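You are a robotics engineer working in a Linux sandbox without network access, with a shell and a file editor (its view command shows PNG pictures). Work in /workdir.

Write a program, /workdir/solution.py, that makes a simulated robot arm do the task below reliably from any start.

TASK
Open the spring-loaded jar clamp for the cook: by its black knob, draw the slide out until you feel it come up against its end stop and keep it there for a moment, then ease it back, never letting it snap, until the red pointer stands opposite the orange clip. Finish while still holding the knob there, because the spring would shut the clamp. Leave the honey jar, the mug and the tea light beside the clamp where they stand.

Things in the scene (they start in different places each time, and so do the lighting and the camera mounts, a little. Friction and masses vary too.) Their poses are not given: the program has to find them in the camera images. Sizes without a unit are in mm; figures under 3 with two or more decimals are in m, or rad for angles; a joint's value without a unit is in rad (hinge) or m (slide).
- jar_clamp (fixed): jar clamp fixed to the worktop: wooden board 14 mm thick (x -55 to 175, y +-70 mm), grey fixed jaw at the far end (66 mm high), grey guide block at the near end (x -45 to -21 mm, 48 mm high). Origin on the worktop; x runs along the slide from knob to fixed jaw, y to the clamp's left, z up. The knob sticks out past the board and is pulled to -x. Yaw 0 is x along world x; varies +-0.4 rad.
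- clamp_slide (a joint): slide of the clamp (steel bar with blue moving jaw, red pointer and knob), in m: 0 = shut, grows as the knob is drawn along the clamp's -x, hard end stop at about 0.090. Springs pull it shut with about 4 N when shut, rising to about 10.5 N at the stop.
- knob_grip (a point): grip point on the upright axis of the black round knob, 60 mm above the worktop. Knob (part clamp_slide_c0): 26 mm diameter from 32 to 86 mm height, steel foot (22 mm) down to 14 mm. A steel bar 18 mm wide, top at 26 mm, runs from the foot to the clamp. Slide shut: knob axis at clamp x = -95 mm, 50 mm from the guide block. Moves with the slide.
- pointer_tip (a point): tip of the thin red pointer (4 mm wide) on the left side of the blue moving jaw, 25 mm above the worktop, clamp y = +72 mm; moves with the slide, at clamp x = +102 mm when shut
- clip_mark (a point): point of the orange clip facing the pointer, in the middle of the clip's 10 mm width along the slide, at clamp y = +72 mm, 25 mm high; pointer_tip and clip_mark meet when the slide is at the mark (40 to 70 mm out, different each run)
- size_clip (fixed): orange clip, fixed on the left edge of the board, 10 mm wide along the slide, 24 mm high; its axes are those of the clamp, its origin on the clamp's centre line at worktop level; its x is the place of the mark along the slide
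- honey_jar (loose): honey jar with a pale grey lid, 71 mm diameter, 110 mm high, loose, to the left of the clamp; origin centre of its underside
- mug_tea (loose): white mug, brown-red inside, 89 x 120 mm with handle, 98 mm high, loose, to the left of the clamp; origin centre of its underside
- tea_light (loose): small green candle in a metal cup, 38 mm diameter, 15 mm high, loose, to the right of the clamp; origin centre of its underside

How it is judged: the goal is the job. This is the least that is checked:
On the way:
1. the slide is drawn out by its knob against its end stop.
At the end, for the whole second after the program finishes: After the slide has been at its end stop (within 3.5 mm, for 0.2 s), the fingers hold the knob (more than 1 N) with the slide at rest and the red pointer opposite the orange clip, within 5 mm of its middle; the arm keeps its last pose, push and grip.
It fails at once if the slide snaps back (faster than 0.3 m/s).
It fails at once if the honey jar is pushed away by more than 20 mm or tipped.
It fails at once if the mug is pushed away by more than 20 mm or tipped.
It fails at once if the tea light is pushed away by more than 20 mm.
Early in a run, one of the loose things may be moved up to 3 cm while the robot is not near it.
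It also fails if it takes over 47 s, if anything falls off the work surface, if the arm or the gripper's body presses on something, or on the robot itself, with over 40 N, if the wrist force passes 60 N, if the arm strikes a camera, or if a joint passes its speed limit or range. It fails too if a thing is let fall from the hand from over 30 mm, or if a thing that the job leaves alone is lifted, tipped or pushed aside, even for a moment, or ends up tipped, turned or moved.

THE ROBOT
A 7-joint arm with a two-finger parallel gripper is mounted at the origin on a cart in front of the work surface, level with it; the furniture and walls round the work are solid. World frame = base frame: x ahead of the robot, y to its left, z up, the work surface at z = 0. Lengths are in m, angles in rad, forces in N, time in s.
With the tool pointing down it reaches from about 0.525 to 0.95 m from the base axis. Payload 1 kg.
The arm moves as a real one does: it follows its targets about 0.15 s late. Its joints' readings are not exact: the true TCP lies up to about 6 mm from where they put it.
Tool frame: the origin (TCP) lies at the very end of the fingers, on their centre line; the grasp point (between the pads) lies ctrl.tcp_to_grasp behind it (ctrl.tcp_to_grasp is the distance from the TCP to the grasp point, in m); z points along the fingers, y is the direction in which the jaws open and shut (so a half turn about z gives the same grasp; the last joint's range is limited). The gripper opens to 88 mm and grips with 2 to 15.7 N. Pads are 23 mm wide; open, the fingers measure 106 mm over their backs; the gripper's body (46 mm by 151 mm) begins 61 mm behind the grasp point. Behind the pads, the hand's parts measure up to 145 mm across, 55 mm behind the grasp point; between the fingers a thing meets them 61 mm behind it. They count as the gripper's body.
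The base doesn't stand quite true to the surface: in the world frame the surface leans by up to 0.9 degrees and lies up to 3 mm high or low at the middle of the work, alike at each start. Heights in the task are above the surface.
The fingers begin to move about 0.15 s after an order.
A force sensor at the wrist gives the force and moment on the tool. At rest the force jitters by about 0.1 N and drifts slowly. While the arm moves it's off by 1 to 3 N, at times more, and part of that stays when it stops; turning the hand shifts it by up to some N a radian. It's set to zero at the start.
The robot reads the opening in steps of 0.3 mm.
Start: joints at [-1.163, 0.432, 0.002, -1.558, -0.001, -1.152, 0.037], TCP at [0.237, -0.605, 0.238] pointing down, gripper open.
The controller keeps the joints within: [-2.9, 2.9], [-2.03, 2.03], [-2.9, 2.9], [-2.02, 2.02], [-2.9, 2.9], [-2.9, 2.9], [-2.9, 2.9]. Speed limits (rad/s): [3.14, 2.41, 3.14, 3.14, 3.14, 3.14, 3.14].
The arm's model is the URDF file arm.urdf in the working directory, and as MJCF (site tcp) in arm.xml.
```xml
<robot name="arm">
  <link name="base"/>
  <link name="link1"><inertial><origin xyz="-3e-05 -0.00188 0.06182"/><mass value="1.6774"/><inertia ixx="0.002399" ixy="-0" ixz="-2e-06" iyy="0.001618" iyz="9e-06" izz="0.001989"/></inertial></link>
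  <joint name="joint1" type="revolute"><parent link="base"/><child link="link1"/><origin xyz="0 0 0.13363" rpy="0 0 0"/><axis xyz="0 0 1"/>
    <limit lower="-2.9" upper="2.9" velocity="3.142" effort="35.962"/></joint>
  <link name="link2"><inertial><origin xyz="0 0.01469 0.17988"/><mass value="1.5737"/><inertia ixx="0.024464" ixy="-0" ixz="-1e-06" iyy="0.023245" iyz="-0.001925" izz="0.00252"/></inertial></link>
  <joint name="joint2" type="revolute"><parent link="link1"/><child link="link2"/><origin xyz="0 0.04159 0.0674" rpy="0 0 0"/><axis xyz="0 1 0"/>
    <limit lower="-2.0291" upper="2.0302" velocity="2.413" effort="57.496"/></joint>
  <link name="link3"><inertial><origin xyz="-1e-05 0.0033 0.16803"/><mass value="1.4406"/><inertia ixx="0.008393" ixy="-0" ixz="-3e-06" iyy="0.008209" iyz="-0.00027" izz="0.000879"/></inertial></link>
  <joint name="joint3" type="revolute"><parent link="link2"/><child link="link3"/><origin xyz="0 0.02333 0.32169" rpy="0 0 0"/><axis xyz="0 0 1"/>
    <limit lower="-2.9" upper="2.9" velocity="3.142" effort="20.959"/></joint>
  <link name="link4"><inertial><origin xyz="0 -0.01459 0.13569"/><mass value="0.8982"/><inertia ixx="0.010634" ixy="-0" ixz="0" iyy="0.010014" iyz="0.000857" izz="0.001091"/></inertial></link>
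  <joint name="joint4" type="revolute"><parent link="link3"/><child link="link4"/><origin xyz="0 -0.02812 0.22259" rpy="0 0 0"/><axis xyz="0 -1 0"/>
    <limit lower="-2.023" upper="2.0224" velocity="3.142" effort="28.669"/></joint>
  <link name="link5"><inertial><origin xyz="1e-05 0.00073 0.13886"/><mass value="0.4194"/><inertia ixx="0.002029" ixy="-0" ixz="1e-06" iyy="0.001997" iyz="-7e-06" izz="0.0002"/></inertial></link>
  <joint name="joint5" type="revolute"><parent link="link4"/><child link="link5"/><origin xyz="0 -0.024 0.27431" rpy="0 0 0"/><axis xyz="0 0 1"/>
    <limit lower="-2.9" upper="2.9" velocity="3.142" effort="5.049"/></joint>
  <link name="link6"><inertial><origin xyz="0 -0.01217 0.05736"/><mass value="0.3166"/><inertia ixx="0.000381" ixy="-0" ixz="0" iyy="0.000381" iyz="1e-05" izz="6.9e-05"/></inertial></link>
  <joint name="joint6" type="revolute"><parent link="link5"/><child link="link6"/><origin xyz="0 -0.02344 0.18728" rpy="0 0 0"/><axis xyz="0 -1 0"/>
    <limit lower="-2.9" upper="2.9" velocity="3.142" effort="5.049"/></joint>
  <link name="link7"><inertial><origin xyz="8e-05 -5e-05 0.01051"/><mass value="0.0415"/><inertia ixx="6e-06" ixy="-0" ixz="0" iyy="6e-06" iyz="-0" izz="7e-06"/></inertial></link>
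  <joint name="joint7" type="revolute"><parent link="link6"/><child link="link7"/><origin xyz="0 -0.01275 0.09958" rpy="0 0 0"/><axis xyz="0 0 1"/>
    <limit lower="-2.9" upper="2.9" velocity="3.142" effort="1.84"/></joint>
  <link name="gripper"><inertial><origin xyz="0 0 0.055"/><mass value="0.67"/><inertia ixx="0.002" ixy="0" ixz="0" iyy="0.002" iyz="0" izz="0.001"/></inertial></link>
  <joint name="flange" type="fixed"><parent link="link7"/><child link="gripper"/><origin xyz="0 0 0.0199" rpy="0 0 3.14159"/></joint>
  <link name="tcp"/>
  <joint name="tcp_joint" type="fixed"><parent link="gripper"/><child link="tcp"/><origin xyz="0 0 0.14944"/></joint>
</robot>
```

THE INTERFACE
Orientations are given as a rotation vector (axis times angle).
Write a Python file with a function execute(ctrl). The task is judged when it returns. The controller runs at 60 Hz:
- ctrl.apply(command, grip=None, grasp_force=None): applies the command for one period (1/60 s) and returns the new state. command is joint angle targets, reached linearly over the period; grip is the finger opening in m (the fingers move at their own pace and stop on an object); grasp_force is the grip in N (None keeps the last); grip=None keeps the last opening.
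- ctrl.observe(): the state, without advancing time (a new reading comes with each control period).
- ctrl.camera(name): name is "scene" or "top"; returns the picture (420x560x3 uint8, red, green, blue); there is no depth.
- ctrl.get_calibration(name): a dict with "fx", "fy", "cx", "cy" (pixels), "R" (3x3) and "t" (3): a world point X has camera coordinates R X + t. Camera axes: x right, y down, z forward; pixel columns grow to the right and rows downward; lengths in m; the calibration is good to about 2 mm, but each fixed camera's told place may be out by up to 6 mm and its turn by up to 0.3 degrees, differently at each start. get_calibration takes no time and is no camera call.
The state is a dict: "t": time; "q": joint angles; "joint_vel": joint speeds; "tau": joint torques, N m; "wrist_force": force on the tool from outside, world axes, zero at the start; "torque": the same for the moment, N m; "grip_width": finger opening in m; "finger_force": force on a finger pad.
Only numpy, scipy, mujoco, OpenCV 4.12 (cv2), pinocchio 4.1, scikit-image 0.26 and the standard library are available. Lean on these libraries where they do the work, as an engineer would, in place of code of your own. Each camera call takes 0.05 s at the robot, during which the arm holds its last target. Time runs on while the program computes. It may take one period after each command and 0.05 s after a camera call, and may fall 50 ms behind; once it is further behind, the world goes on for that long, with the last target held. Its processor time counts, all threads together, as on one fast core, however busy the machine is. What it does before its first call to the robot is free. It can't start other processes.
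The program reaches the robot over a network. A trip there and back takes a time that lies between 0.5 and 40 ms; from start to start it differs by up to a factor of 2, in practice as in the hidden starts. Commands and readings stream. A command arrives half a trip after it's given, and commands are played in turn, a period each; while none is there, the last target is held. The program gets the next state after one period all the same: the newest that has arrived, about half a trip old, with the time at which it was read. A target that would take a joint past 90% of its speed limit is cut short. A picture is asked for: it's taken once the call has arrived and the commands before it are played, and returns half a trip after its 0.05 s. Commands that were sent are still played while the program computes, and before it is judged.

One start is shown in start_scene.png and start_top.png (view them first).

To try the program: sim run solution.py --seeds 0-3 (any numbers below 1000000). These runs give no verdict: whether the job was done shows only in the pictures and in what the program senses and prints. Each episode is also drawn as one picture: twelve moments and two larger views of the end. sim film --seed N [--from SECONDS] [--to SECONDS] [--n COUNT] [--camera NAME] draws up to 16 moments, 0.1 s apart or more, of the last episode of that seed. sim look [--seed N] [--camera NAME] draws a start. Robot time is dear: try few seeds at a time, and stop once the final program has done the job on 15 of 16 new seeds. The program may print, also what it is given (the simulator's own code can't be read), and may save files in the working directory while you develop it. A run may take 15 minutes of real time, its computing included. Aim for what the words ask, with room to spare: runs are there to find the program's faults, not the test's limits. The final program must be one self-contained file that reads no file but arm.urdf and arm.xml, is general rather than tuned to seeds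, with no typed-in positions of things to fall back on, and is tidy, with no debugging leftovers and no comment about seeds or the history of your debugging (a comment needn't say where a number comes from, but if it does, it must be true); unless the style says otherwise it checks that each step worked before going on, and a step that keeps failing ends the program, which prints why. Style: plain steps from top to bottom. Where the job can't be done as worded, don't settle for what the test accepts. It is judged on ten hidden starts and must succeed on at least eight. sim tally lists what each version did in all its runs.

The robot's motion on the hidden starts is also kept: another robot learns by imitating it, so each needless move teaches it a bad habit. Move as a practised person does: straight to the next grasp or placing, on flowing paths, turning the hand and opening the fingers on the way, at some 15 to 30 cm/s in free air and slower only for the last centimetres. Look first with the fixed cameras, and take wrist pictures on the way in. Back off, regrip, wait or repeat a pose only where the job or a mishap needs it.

```bash
cd /workdir; ls -la; cat arm.xml; sim --help
```

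View /workdir/start_scene.png

View /workdir/start_top.png

```text
total 736
drwxr-xr-x  3 agent agent   4096 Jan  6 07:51 .
drwxr-xr-x 23 root  root    4096 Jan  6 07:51 ..
-rw-r--r--  1 agent agent   3430 Jan  1  1970 arm.urdf
-rw-r--r--  1 agent agent   2376 Jan  1  1970 arm.xml
drwxr-xr-x  2 agent agent   4096 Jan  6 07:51 pics
-rw-r--r--  1 agent agent 338561 Jan  1  1970 start_scene.png
-rw-r--r--  1 agent agent 392088 Jan  1  1970 start_top.png
<mujoco model="arm">
  <compiler angle="radian" eulerseq="XYZ"/>
  <worldbody>
    <body name="link1" pos="0 0 0.13363" euler="0 0 0">
      <joint name="joint1" axis="0 0 1" range="-2.9 2.9" armature="0.197"/>
      <inertial pos="-3e-05 -0.00188 0.06182" mass="1.6774" fullinertia="0.002399 0.001618 0.001989 -0 -2e-06 9e-06"/>
      <body name="link2" pos="0 0.04159 0.0674" euler="0 0 0">
        <joint name="joint2" axis="0 1 0" range="-2.0291 2.0302" armature="0.279"/>
        <inertial pos="0 0.01469 0.17988" mass="1.5737" fullinertia="0.024464 0.023245 0.00252 -0 -1e-06 -0.001925"/>
        <body name="link3" pos="0 0.02333 0.32169" euler="0 0 0">
          <joint name="joint3" axis="0 0 1" range="-2.9 2.9" armature="0.0784"/>
          <inertial pos="-1e-05 0.0033 0.16803" mass="1.4406" fullinertia="0.008393 0.008209 0.000879 -0 -3e-06 -0.00027"/>
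          <body name="link4" pos="0 -0.02812 0.22259" euler="0 0 0">
            <joint name="joint4" axis="0 -1 0" range="-2.023 2.0224" armature="0.0832"/>
            <inertial pos="0 -0.01459 0.13569" mass="0.8982" fullinertia="0.010634 0.010014 0.001091 -0 0 0.000857"/>
            <body name="link5" pos="0 -0.024 0.27431" euler="0 0 0">
              <joint name="joint5" axis="0 0 1" range="-2.9 2.9" armature="0.0127"/>
              <inertial pos="1e-05 0.00073 0.13886" mass="0.4194" fullinertia="0.002029 0.001997 0.0002 -0 1e-06 -7e-06"/>
              <body name="link6" pos="0 -0.02344 0.18728" euler="0 0 0">
                <joint name="joint6" axis="0 -1 0" range="-2.9 2.9" armature="0.0124"/>
                <inertial pos="0 -0.01217 0.05736" mass="0.3166" fullinertia="0.000381 0.000381 6.9e-05 -0 0 1e-05"/>
                <body name="link7" pos="0 -0.01275 0.09958" euler="0 0 0">
                  <joint name="joint7" axis="0 0 1" range="-2.9 2.9" armature="0.00185"/>
                  <inertial pos="8e-05 -5e-05 0.01051" mass="0.0415" fullinertia="6e-06 6e-06 7e-06 -0 0 -0"/>
                  <body name="gripper" pos="0 0 0.0199" euler="0 0 3.14159">
                    <inertial pos="0 0 0.055" mass="0.67" diaginertia="0.002 0.002 0.001"/>
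                    <site name="tcp" pos="0 0 0.14944"/>
                  </body>
                </body>
              </body>
            </body>
          </body>
        </body>
      </body>
    </body>
  </worldbody>
</mujoco>usage: sim [-h] {run,look,film,tally} ...

positional arguments:
  {run,look,film,tally}

options:
  -h, --help            show this help message and exit
```

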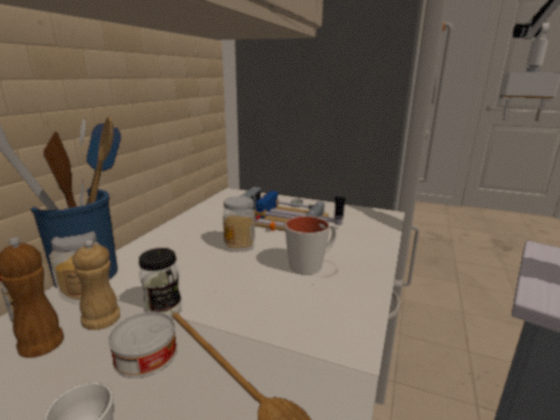

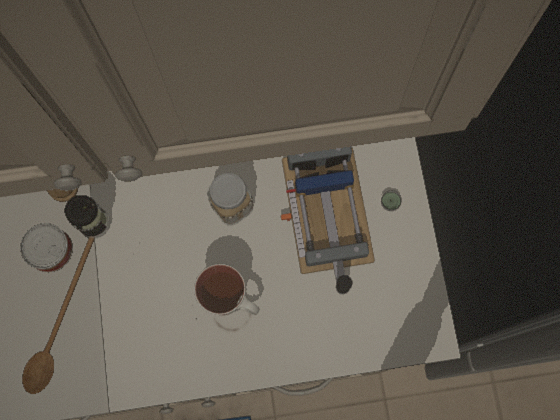

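```bash
cd /workdir; sim run -h; sim look -h; sim film -h; ls pics; cat > probe.py <<'E'
import numpy as np, pickle, time, os
def execute(ctrl):
    s=ctrl.observe(); print(s, ctrl.tcp_to_grasp, [a for a in dir(ctrl) if not a.startswith('_')])
    d={}
    for n in ('scene','top'):
        d[n]=[ctrl.camera(n) for _ in range(3)]; d[n+'_cal']=ctrl.get_calibration(n); print(n,d[n+'_cal'], ctrl.observe()['t'])
    os.makedirs('data',exist_ok=True)
    pickle.dump(d,open('data/p%d.pkl'%time.time_ns(),'wb'))
E
sim run probe.py --seeds 0-3; ls data pics
```

```text
usage: sim run [-h] [--seeds SEEDS] [--film] program

positional arguments:
  program

options:
  -h, --help     show this help message and exit
  --seeds SEEDS
  --film
usage: sim look [-h] [--seed SEED] [--camera CAMERA]

options:
  -h, --help       show this help message and exit
  --seed SEED
  --camera CAMERA
usage: sim film [-h] [--seed SEED] [--from START] [--to STOP] [--n N]
                [--camera CAMERA]

options:
  -h, --help       show this help message and exit
  --seed SEED
  --from START
  --to STOP
  --n N
  --camera CAMERA
seed 0: ran (1.62 s)
  peaks (forces smoothed over 0.04 s; joint_speed as a share of its limit): {'wrist_N': 0.95, 'joint_speed': 0.02}
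  printed:
    {'t': 0.0, 'q': array([-1.16575031,  0.44458331,  0.00730234, -1.55858632,  0.00547315,
           -1.14723013,  0.03538174]), 'joint_vel': array([-0.00501862,  0.03270637, -0.00274866, -0.03720752, -0.00760202,
            0.00551201, -0.00592503]), 'tau': array([ 6.96434964e-02, -1.56680023e+01, -6.59071446e-01,  8.39288779e+00,
           -2.93422120e-01, -6.71760156e-02,  1.48380574e-02]), 'wrist_force': array([0., 0., 0.]), 'torque': array([-0.00421954, -0.00272935, -0.00634685]), 'finger_force': 0.0, 'grip_width': 0.087948} 0.0115 ['IKError', 'apply', 'camera', 'get_calibration', 'observe', 'tcp_to_grasp']
    scene {'fx': 353.38431313352925, 'fy': 353.38431313352925, 'cx': 279.8451256272575, 'cy': 204.86131676144888, 'R': array([[-0.80793375, -0.58910198, -0.01420952],
           [-0.18511093,  0.27661882, -0.94298249],
           [ 0.55944347, -0.75923704, -0.3325389 ]]), 't': array([0.61947531, 0.12841499, 0.64037233])} 0.1583
    top {'fx': 741.3701475214413, 'fy': 741.3701475214413, 'cx': 288.6173961545412, 'cy': 207.68803623514628, 'R': array([[ 0.15923646, -0.98720833,  0.00796613],
           [-0.95830002, -0.15650292, -0.23909812],
           [ 0.23728638,  0.0304392 , -0.97096273]]), 't': array([0.10344798, 0.68815456, 1.21636217])} 0.3167
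seed 1: ran (1.63 s)
  peaks (forces smoothed over 0.04 s; joint_speed as a share of its limit): {'wrist_N': 0.95, 'joint_speed': 0.02}
  printed:
    {'t': 0.0, 'q': array([-1.16573989,  0.44459286,  0.0072878 , -1.5585967 ,  0.00547609,
           -1.14720257,  0.03536114]), 'joint_vel': array([-0.00448851,  0.03405266,  0.00416762, -0.03407143, -0.00714697,
            0.00276034, -0.00488645]), 'tau': array([ 7.05529817e-02, -1.56612349e+01, -6.55818093e-01,  8.40094366e+00,
           -2.87393775e-01, -6.45768466e-02,  1.47320976e-02]), 'wrist_force': array([0., 0., 0.]), 'torque': array([ 0.00626314, -0.01432977,  0.00423961]), 'finger_force': 0.0, 'grip_width': 0.087948} 0.0115 ['IKError', 'apply', 'camera', 'get_calibration', 'observe', 'tcp_to_grasp']
    scene {'fx': 353.38431313352925, 'fy': 353.38431313352925, 'cx': 279.8451256272575, 'cy': 204.86131676144888, 'R': array([[-0.78147114, -0.62391381,  0.00586605],
           [-0.21658785,  0.26244195, -0.9403265 ],
           [ 0.58514319, -0.73610854, -0.34022296]]), 't': array([0.66071325, 0.14522647, 0.62476831])} 0.1667
    top {'fx': 741.3701475214413, 'fy': 741.3701475214413, 'cx': 288.6173961545412, 'cy': 207.68803623514628, 'R': array([[ 1.16682652e-01, -9.93168894e-01, -8.40329915e-04],
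           [-9.69954948e-01, -1.13773408e-01, -2.15041880e-01],
           [ 2.13477299e-01,  2.59067391e-02, -9.76604466e-01]]), 't': array([0.1207728 , 0.65013693, 1.22920933])} 0.3333
seed 2: ran (1.62 s)
  peaks (forces smoothed over 0.04 s; joint_speed as a share of its limit): {'wrist_N': 0.95, 'joint_speed': 0.02}
  printed:
    {'t': 0.0, 'q': array([-1.16572586,  0.44459321,  0.00729451, -1.55858729,  0.00546476,
           -1.14719421,  0.03536809]), 'joint_vel': array([ 0.0008663 ,  0.03549904,  0.00242607, -0.03985034, -0.00759448,
            0.00091063, -0.00600703]), 'tau': array([ 6.95214093e-02, -1.56674466e+01, -6.65932560e-01,  8.39281397e+00,
           -2.91568109e-01, -6.67167195e-02,  7.51800686e-03]), 'wrist_force': array([0., 0., 0.]), 'torque': array([ 0.00157735,  0.00822914, -0.0044819 ]), 'finger_force': 0.0, 'grip_width': 0.087948} 0.0115 ['IKError', 'apply', 'camera', 'get_calibration', 'observe', 'tcp_to_grasp']
    scene {'fx': 353.38431313352925, 'fy': 353.38431313352925, 'cx': 279.8451256272575, 'cy': 204.86131676144888, 'R': array([[-0.79078892, -0.6119541 ,  0.01284756],
           [-0.22095183,  0.26582161, -0.93835982],
           [ 0.57081798, -0.74488325, -0.34542117]]), 't': array([0.62210048, 0.14872763, 0.63662913])} 0.1583
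    top {'fx': 741.3701475214413, 'fy': 741.3701475214413, 'cx': 288.6173961545412, 'cy': 207.68803623514628, 'R': array([[ 0.14027376, -0.99011136, -0.00166113],
           [-0.96266184, -0.13599215, -0.23406904],
           [ 0.23152851,  0.03443285, -0.97221856]]), 't': array([0.10774971, 0.66945223, 1.24715979])} 0.325
seed 3: ran (1.62 s)
  peaks (forces smoothed over 0.04 s; joint_speed as a share of its limit): {'wrist_N': 0.95, 'joint_speed': 0.02}
  printed:
    {'t': 0.0, 'q': array([-1.16573597,  0.44459134,  0.0072841 , -1.55858848,  0.00549012,
           -1.14720806,  0.03537138]), 'joint_vel': array([-0.00102596,  0.0362145 , -0.00046179, -0.0390063 , -0.00935078,
           -0.00219705, -0.00647977]), 'tau': array([  0.07639212, -15.66455671,  -0.66239936,   8.38663359,
            -0.29174405,  -0.06278873,   0.01614449]), 'wrist_force': array([0., 0., 0.]), 'torque': array([-0.00416839, -0.00579482, -0.00886128]), 'finger_force': 0.0, 'grip_width': 0.087948} 0.0115 ['IKError', 'apply', 'camera', 'get_calibration', 'observe', 'tcp_to_grasp']
    scene {'fx': 353.38431313352925, 'fy': 353.38431313352925, 'cx': 279.8451256272575, 'cy': 204.86131676144888, 'R': array([[-0.78165316, -0.62285679,  0.0326766 ],
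           [-0.2329975 ,  0.24299972, -0.94162801],
           [ 0.57855899, -0.74364007, -0.33506557]]), 't': array([0.63719723, 0.17367601, 0.63526282])} 0.1583
    top {'fx': 741.3701475214413, 'fy': 741.3701475214413, 'cx': 288.6173961545412, 'cy': 207.68803623514628, 'R': array([[ 0.18712844, -0.9823124 ,  0.00673002],
           [-0.95742082, -0.18391128, -0.22253542],
           [ 0.21983703,  0.03519925, -0.97490138]]), 't': array([0.07582246, 0.67261347, 1.24630766])} 0.325
4 run
data:
p1799222027282386639.pkl
p1799222027422523328.pkl
p1799222028010352137.pkl
p1799222029410843360.pkl

pics:
```

```bash
cd /workdir; sim look --seed 5; sim look --seed 5 --camera top; ls pics; nproc; cat > v.py <<'E'
import pickle,glob,cv2,numpy as np
T=[];S=[]
for f in sorted(glob.glob('data/p*.pkl')):
    d=pickle.load(open(f,'rb'))
    for n in('top','scene'):
        c=d[n+'_cal'];print(n,-c['R'].T@c['t'])
    print(np.std(d['top'][0].astype(float)-d['top'][1])/1.41)
    T.append(cv2.resize(d['top'][0][110:340,220:450,::-1],None,fx=3.5,fy=3.5,interpolation=cv2.INTER_CUBIC))
    S.append(cv2.resize(d['scene'][0][160:290,200:400,::-1],None,fx=4,fy=4,interpolation=cv2.INTER_CUBIC))
cv2.imwrite('t.png',np.vstack([np.hstack(T[:2]),np.hstack(T[2:4])]))
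cv2.imwrite('s.png',np.vstack([np.hstack(S[:2]),np.hstack(S[2:4])]))
E
python v.py
```

View /workdir/t.png

View /workdir/s.png

```text
picture: /workdir/pics/look_1.png
picture: /workdir/pics/look_2.png
look_1.png
look_2.png
4
top [0.35580102 0.15431345 1.36419709]
scene [0.17099628 0.82708629 0.35557145]
3.3418978731564355
top [0.35410315 0.16207127 1.34035948]
scene [0.18220371 0.83401189 0.34524505]
3.5136509775990206
top [0.35435967 0.17279783 1.34475472]
scene [0.16601391 0.81560652 0.34284425]
3.0141391944901486
top [0.34058861 0.15478119 1.36938892]
scene [0.16141246 0.81537629 0.35147273]
3.141389712053202
```

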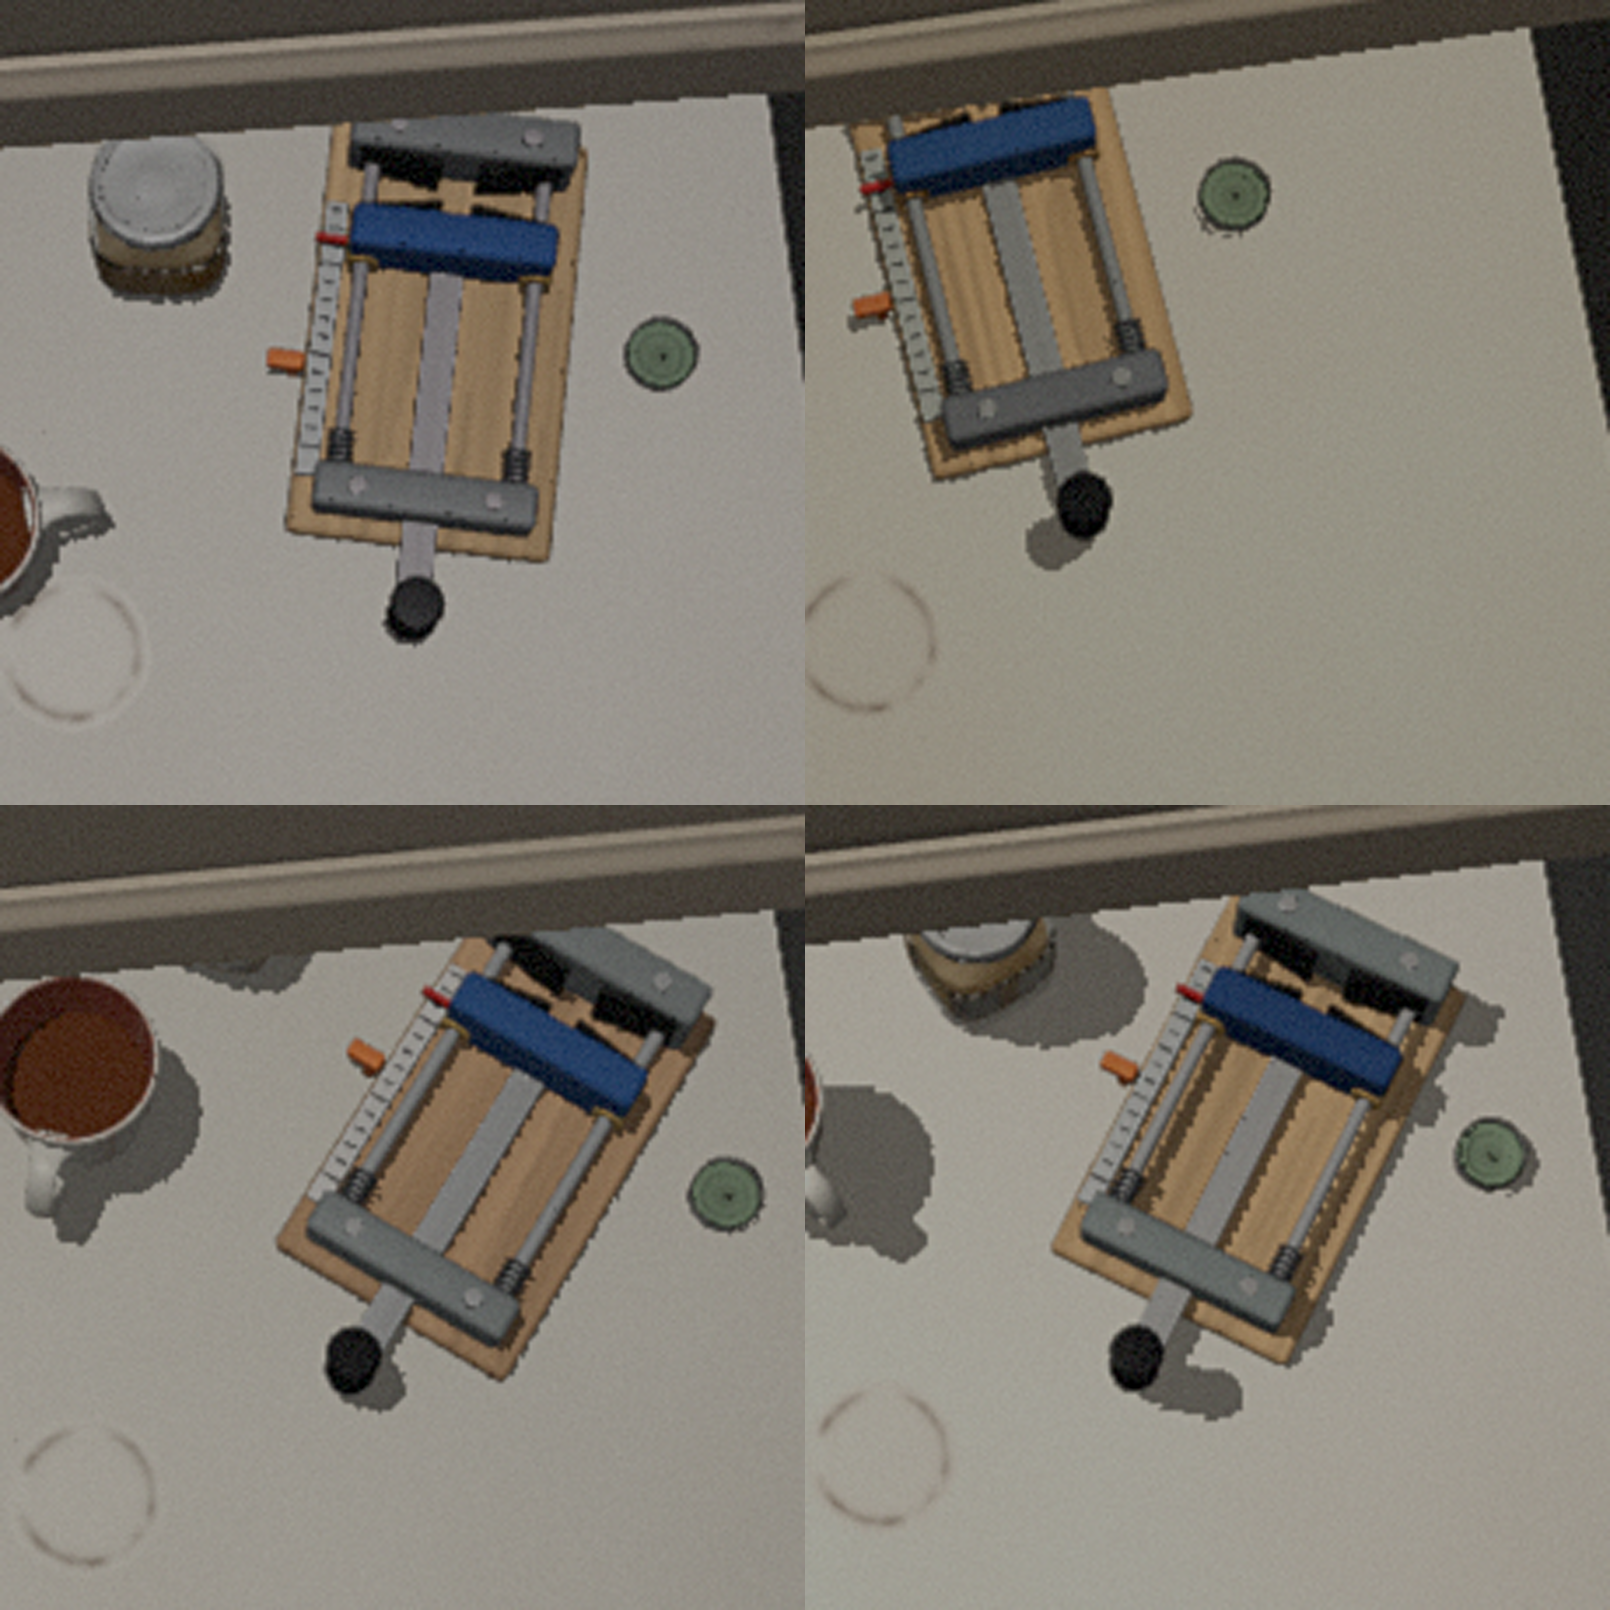

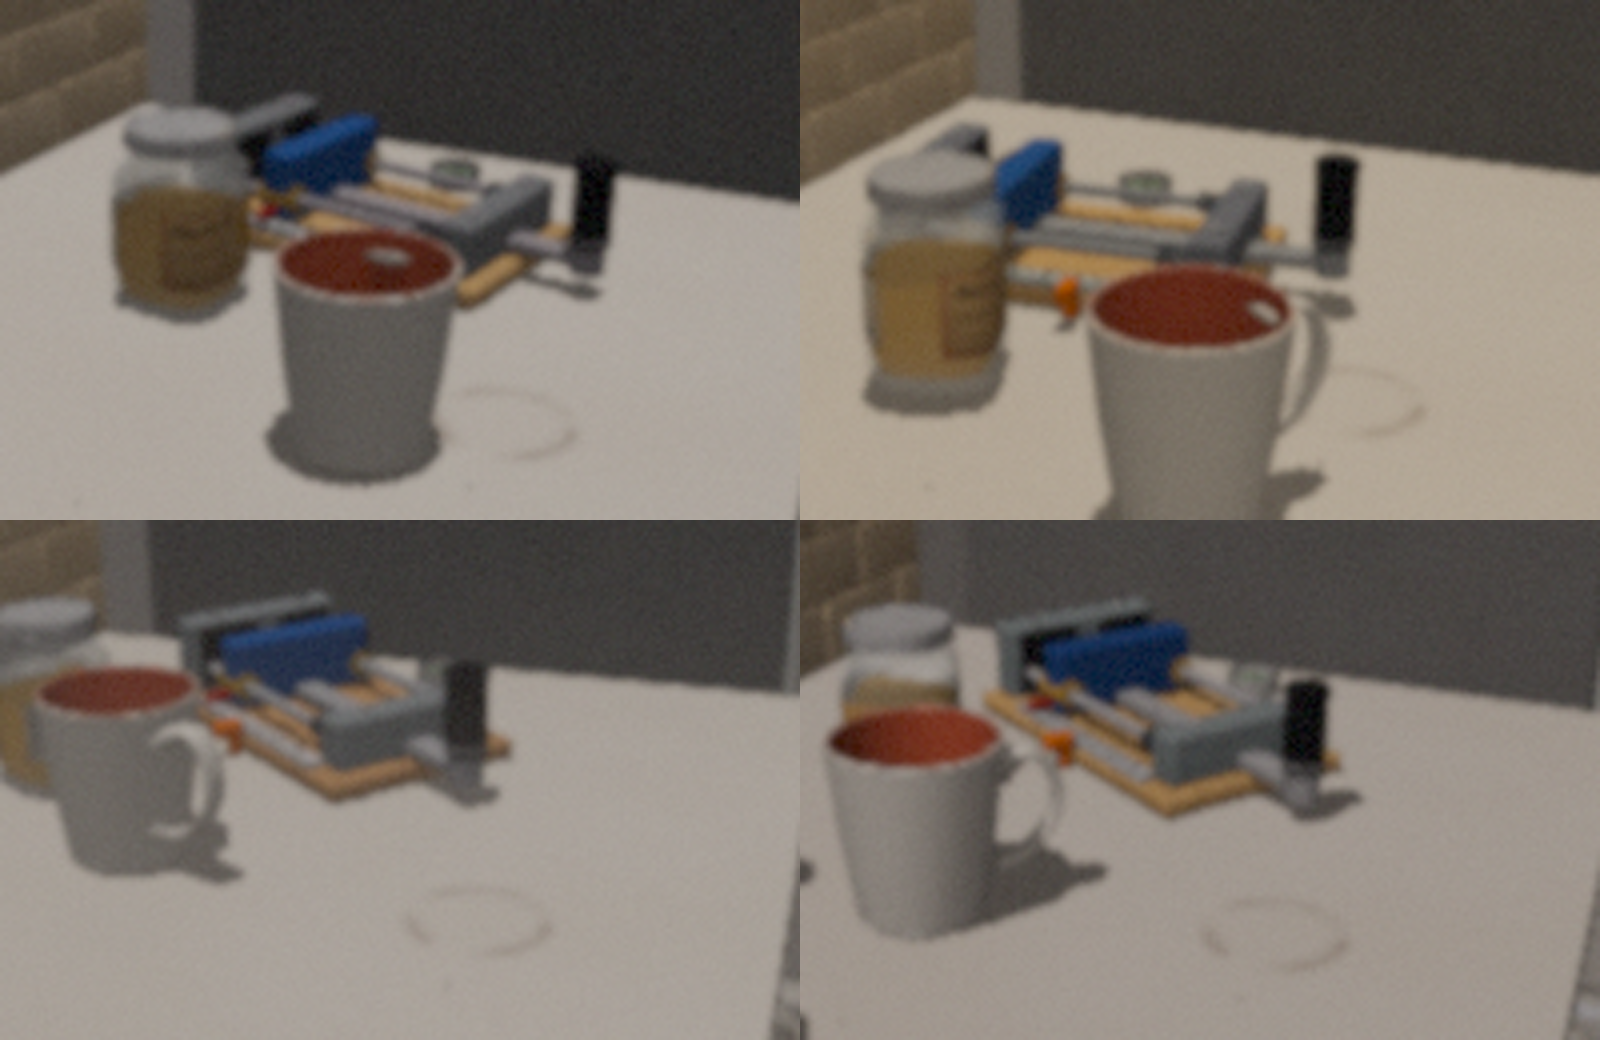

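```bash
cd /workdir; sim film --seed 0 --n 2; sim look --camera foo; for s in $(seq 10 25); do sim look --seed $s --camera top; done; ls pics
cat > v2.py <<'E'
import pickle,glob,cv2,numpy as np
d=pickle.load(open(sorted(glob.glob('data/p*.pkl'))[0],'rb'))
o=[cv2.resize((255*(np.mean(d[n],0)[:,:,::-1]/255)**.6).astype(np.uint8),None,fx=2,fy=2,interpolation=cv2.INTER_CUBIC) for n in('top','scene')]
cv2.imwrite('t.png',o[0]);cv2.imwrite('s.png',o[1])
E
python v2.py
```

View /workdir/t.png

View /workdir/s.png

View /workdir/pics/look_1.png

```text
picture: /workdir/pics/part_0_0.png
picture: /workdir/pics/look_4.png
picture: /workdir/pics/look_5.png
picture: /workdir/pics/look_6.png
picture: /workdir/pics/look_7.png
picture: /workdir/pics/look_8.png
picture: /workdir/pics/look_9.png
picture: /workdir/pics/look_10.png
picture: /workdir/pics/look_11.png
picture: /workdir/pics/look_12.png
picture: /workdir/pics/look_13.png
picture: /workdir/pics/look_14.png
picture: /workdir/pics/look_15.png
picture: /workdir/pics/look_16.png
picture: /workdir/pics/look_17.png
picture: /workdir/pics/look_18.png
picture: /workdir/pics/look_19.png
look_1.png
look_10.png
look_11.png
look_12.png
look_13.png
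look_14.png
look_15.png
look_16.png
look_17.png
look_18.png
look_19.png
look_2.png
look_4.png
look_5.png
look_6.png
look_7.png
look_8.png
look_9.png
part_0_0.png
refused: cameras: scene, top
```

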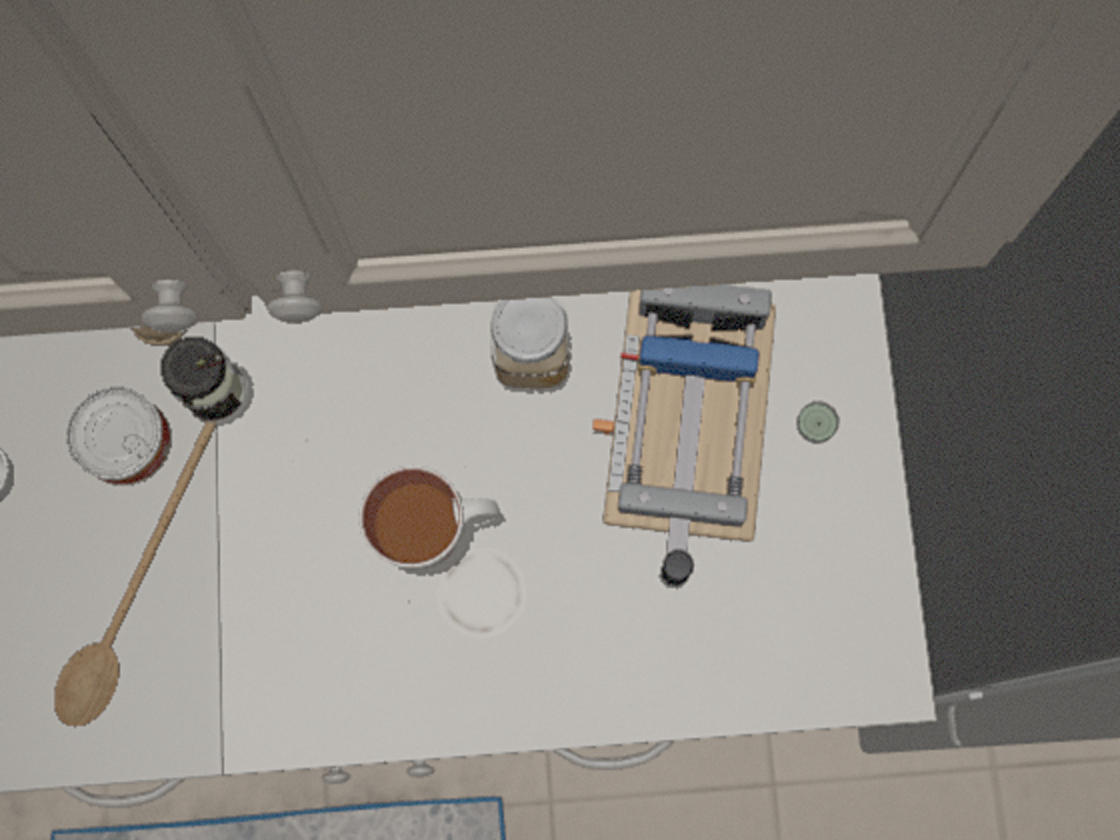

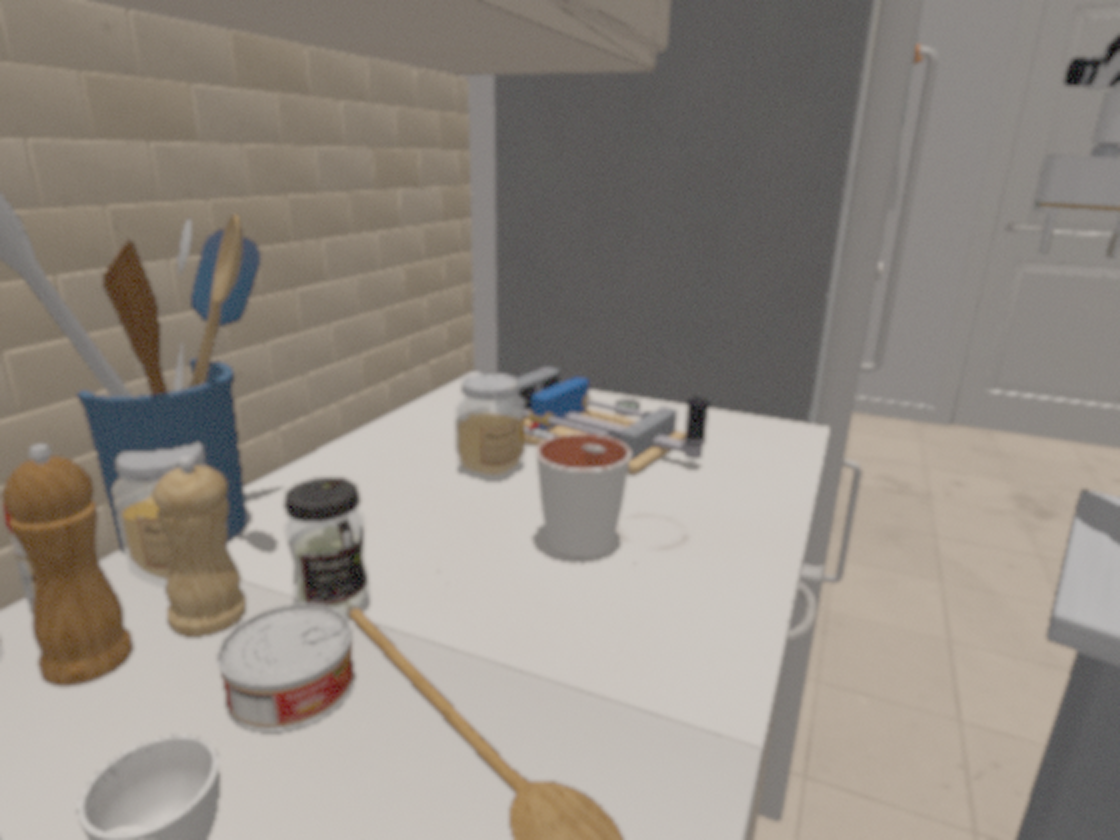

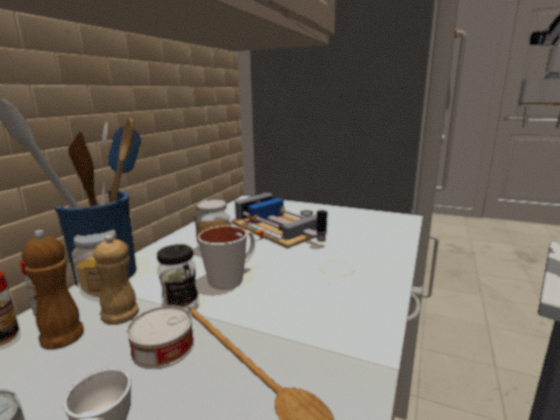

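```bash
cd /workdir; cat > v3.py <<'E'
import pickle,glob,cv2,numpy as np
d=pickle.load(open(sorted(glob.glob('data/p*.pkl'))[0],'rb'))
def ray(n,u,v):
    c=d[n+'_cal'];o=-c['R'].T@c['t'];return o,c['R'].T@np.array([(u/2-.25-c['cx'])/c['fx'],(v/2-.25-c['cy'])/c['fy'],1])
def pl(n,u,v,z,ax=2):
    o,r=ray(n,u,v);return (o+r*(z-o[ax])/r[ax]).round(3)
def tri(a,b):
    o1,r1=ray('top',*a);o2,r2=ray('scene',*b);s=np.linalg.lstsq(np.c_[r1,-r2],o2-o1,rcond=None)[0];return (o1+s[0]*r1).round(3),(o2+s[1]*r2).round(3)
print('knob',tri((678,565),(698,401)))
print('corner',pl('top',935,718,0),pl('scene',829,427,0),pl('top',222,773,0),pl('scene',757,746,0),pl('top',880,275,0),pl('scene',478,372,0))
print('cab',tri((990,265),(655,70)),tri((1010,243),(668,45)))
for y in(-.25,-.28,-.3,-.35,-.4,-.5,-.6,-.7):
  print(y,'fridge',pl('scene',922,0,y,1),pl('scene',858,400,y,1),pl('scene',937,52,y,1),pl('scene',875,365,y,1),pl('top',865,752,y,1),pl('top',1119,748,y,1),pl('top',1119,660,y,1))
print('cart',pl('scene',1083,492,0),pl('scene',1050,635,0))
ims=[cv2.imread('pics/look_%d.png'%i)[100:350,200:470] for i in range(4,20)]
cv2.imwrite('t.png',cv2.resize(np.vstack([np.hstack(ims[i:i+4]) for i in range(0,16,4)]),None,fx=1.6,fy=1.6,interpolation=cv2.INTER_CUBIC))
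E
python v3.py
```

View /workdir/t.png

View /workdir/pics/part_0_0.png

```text
knob (array([0.53 , 0.091, 0.087]), array([0.534, 0.092, 0.088]))
corner [ 0.449 -0.166  0.   ] [ 0.455 -0.178  0.   ] [0.282 0.454 0.   ] [ 0.286  0.458 -0.   ] [ 0.856 -0.057  0.   ] [ 1.013 -0.018  0.   ]
cab (array([ 0.704, -0.053,  0.467]), array([ 0.713, -0.047,  0.469])) (array([ 0.708, -0.055,  0.5  ]), array([ 0.703, -0.058,  0.499]))
-0.25 fridge [ 0.452 -0.25   0.56 ] [ 0.44  -0.25   0.027] [ 0.422 -0.25   0.499] [ 0.426 -0.25   0.085] [ 0.436 -0.25  -0.74 ] [ 0.438 -0.25   0.231] [ 0.505 -0.25   0.211]
-0.28 fridge [ 0.46  -0.28   0.565] [ 0.448 -0.28   0.018] [ 0.429 -0.28   0.503] [ 0.433 -0.28   0.078] [ 0.442 -0.28  -0.896] [ 0.444 -0.28   0.146] [ 0.516 -0.28   0.125]
-0.3 fridge [ 0.465 -0.3    0.569] [ 0.453 -0.3    0.012] [ 0.434 -0.3    0.506] [ 0.438 -0.3    0.073] [ 0.446 -0.3   -1.   ] [ 0.448 -0.3    0.09 ] [ 0.523 -0.3    0.068]
-0.35 fridge [ 0.478 -0.35   0.579] [ 0.465 -0.35  -0.003] [ 0.446 -0.35   0.512] [ 0.45 -0.35  0.06] [ 0.456 -0.35  -1.26 ] [ 0.458 -0.35  -0.05 ] [ 0.542 -0.35  -0.075]
-0.4 fridge [ 0.491 -0.4    0.588] [ 0.478 -0.4   -0.018] [ 0.458 -0.4    0.519] [ 0.461 -0.4    0.047] [ 0.466 -0.4   -1.52 ] [ 0.468 -0.4   -0.19 ] [ 0.56  -0.4   -0.217]
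-0.5 fridge [ 0.517 -0.5    0.607] [ 0.503 -0.5   -0.049] [ 0.481 -0.5    0.532] [ 0.485 -0.5    0.022] [ 0.486 -0.5   -2.04 ] [ 0.488 -0.5   -0.47 ] [ 0.597 -0.5   -0.503]
-0.6 fridge [ 0.543 -0.6    0.626] [ 0.528 -0.6   -0.079] [ 0.504 -0.6    0.546] [ 0.509 -0.6   -0.003] [ 0.505 -0.6   -2.561] [ 0.508 -0.6   -0.751] [ 0.634 -0.6   -0.788]
-0.7 fridge [ 0.569 -0.7    0.645] [ 0.553 -0.7   -0.11 ] [ 0.528 -0.7    0.559] [ 0.532 -0.7   -0.028] [ 0.525 -0.7   -3.081] [ 0.528 -0.7   -1.031] [ 0.671 -0.7   -1.073]
cart [ 0.148 -0.169  0.   ] [0.149 0.189 0.   ]
```

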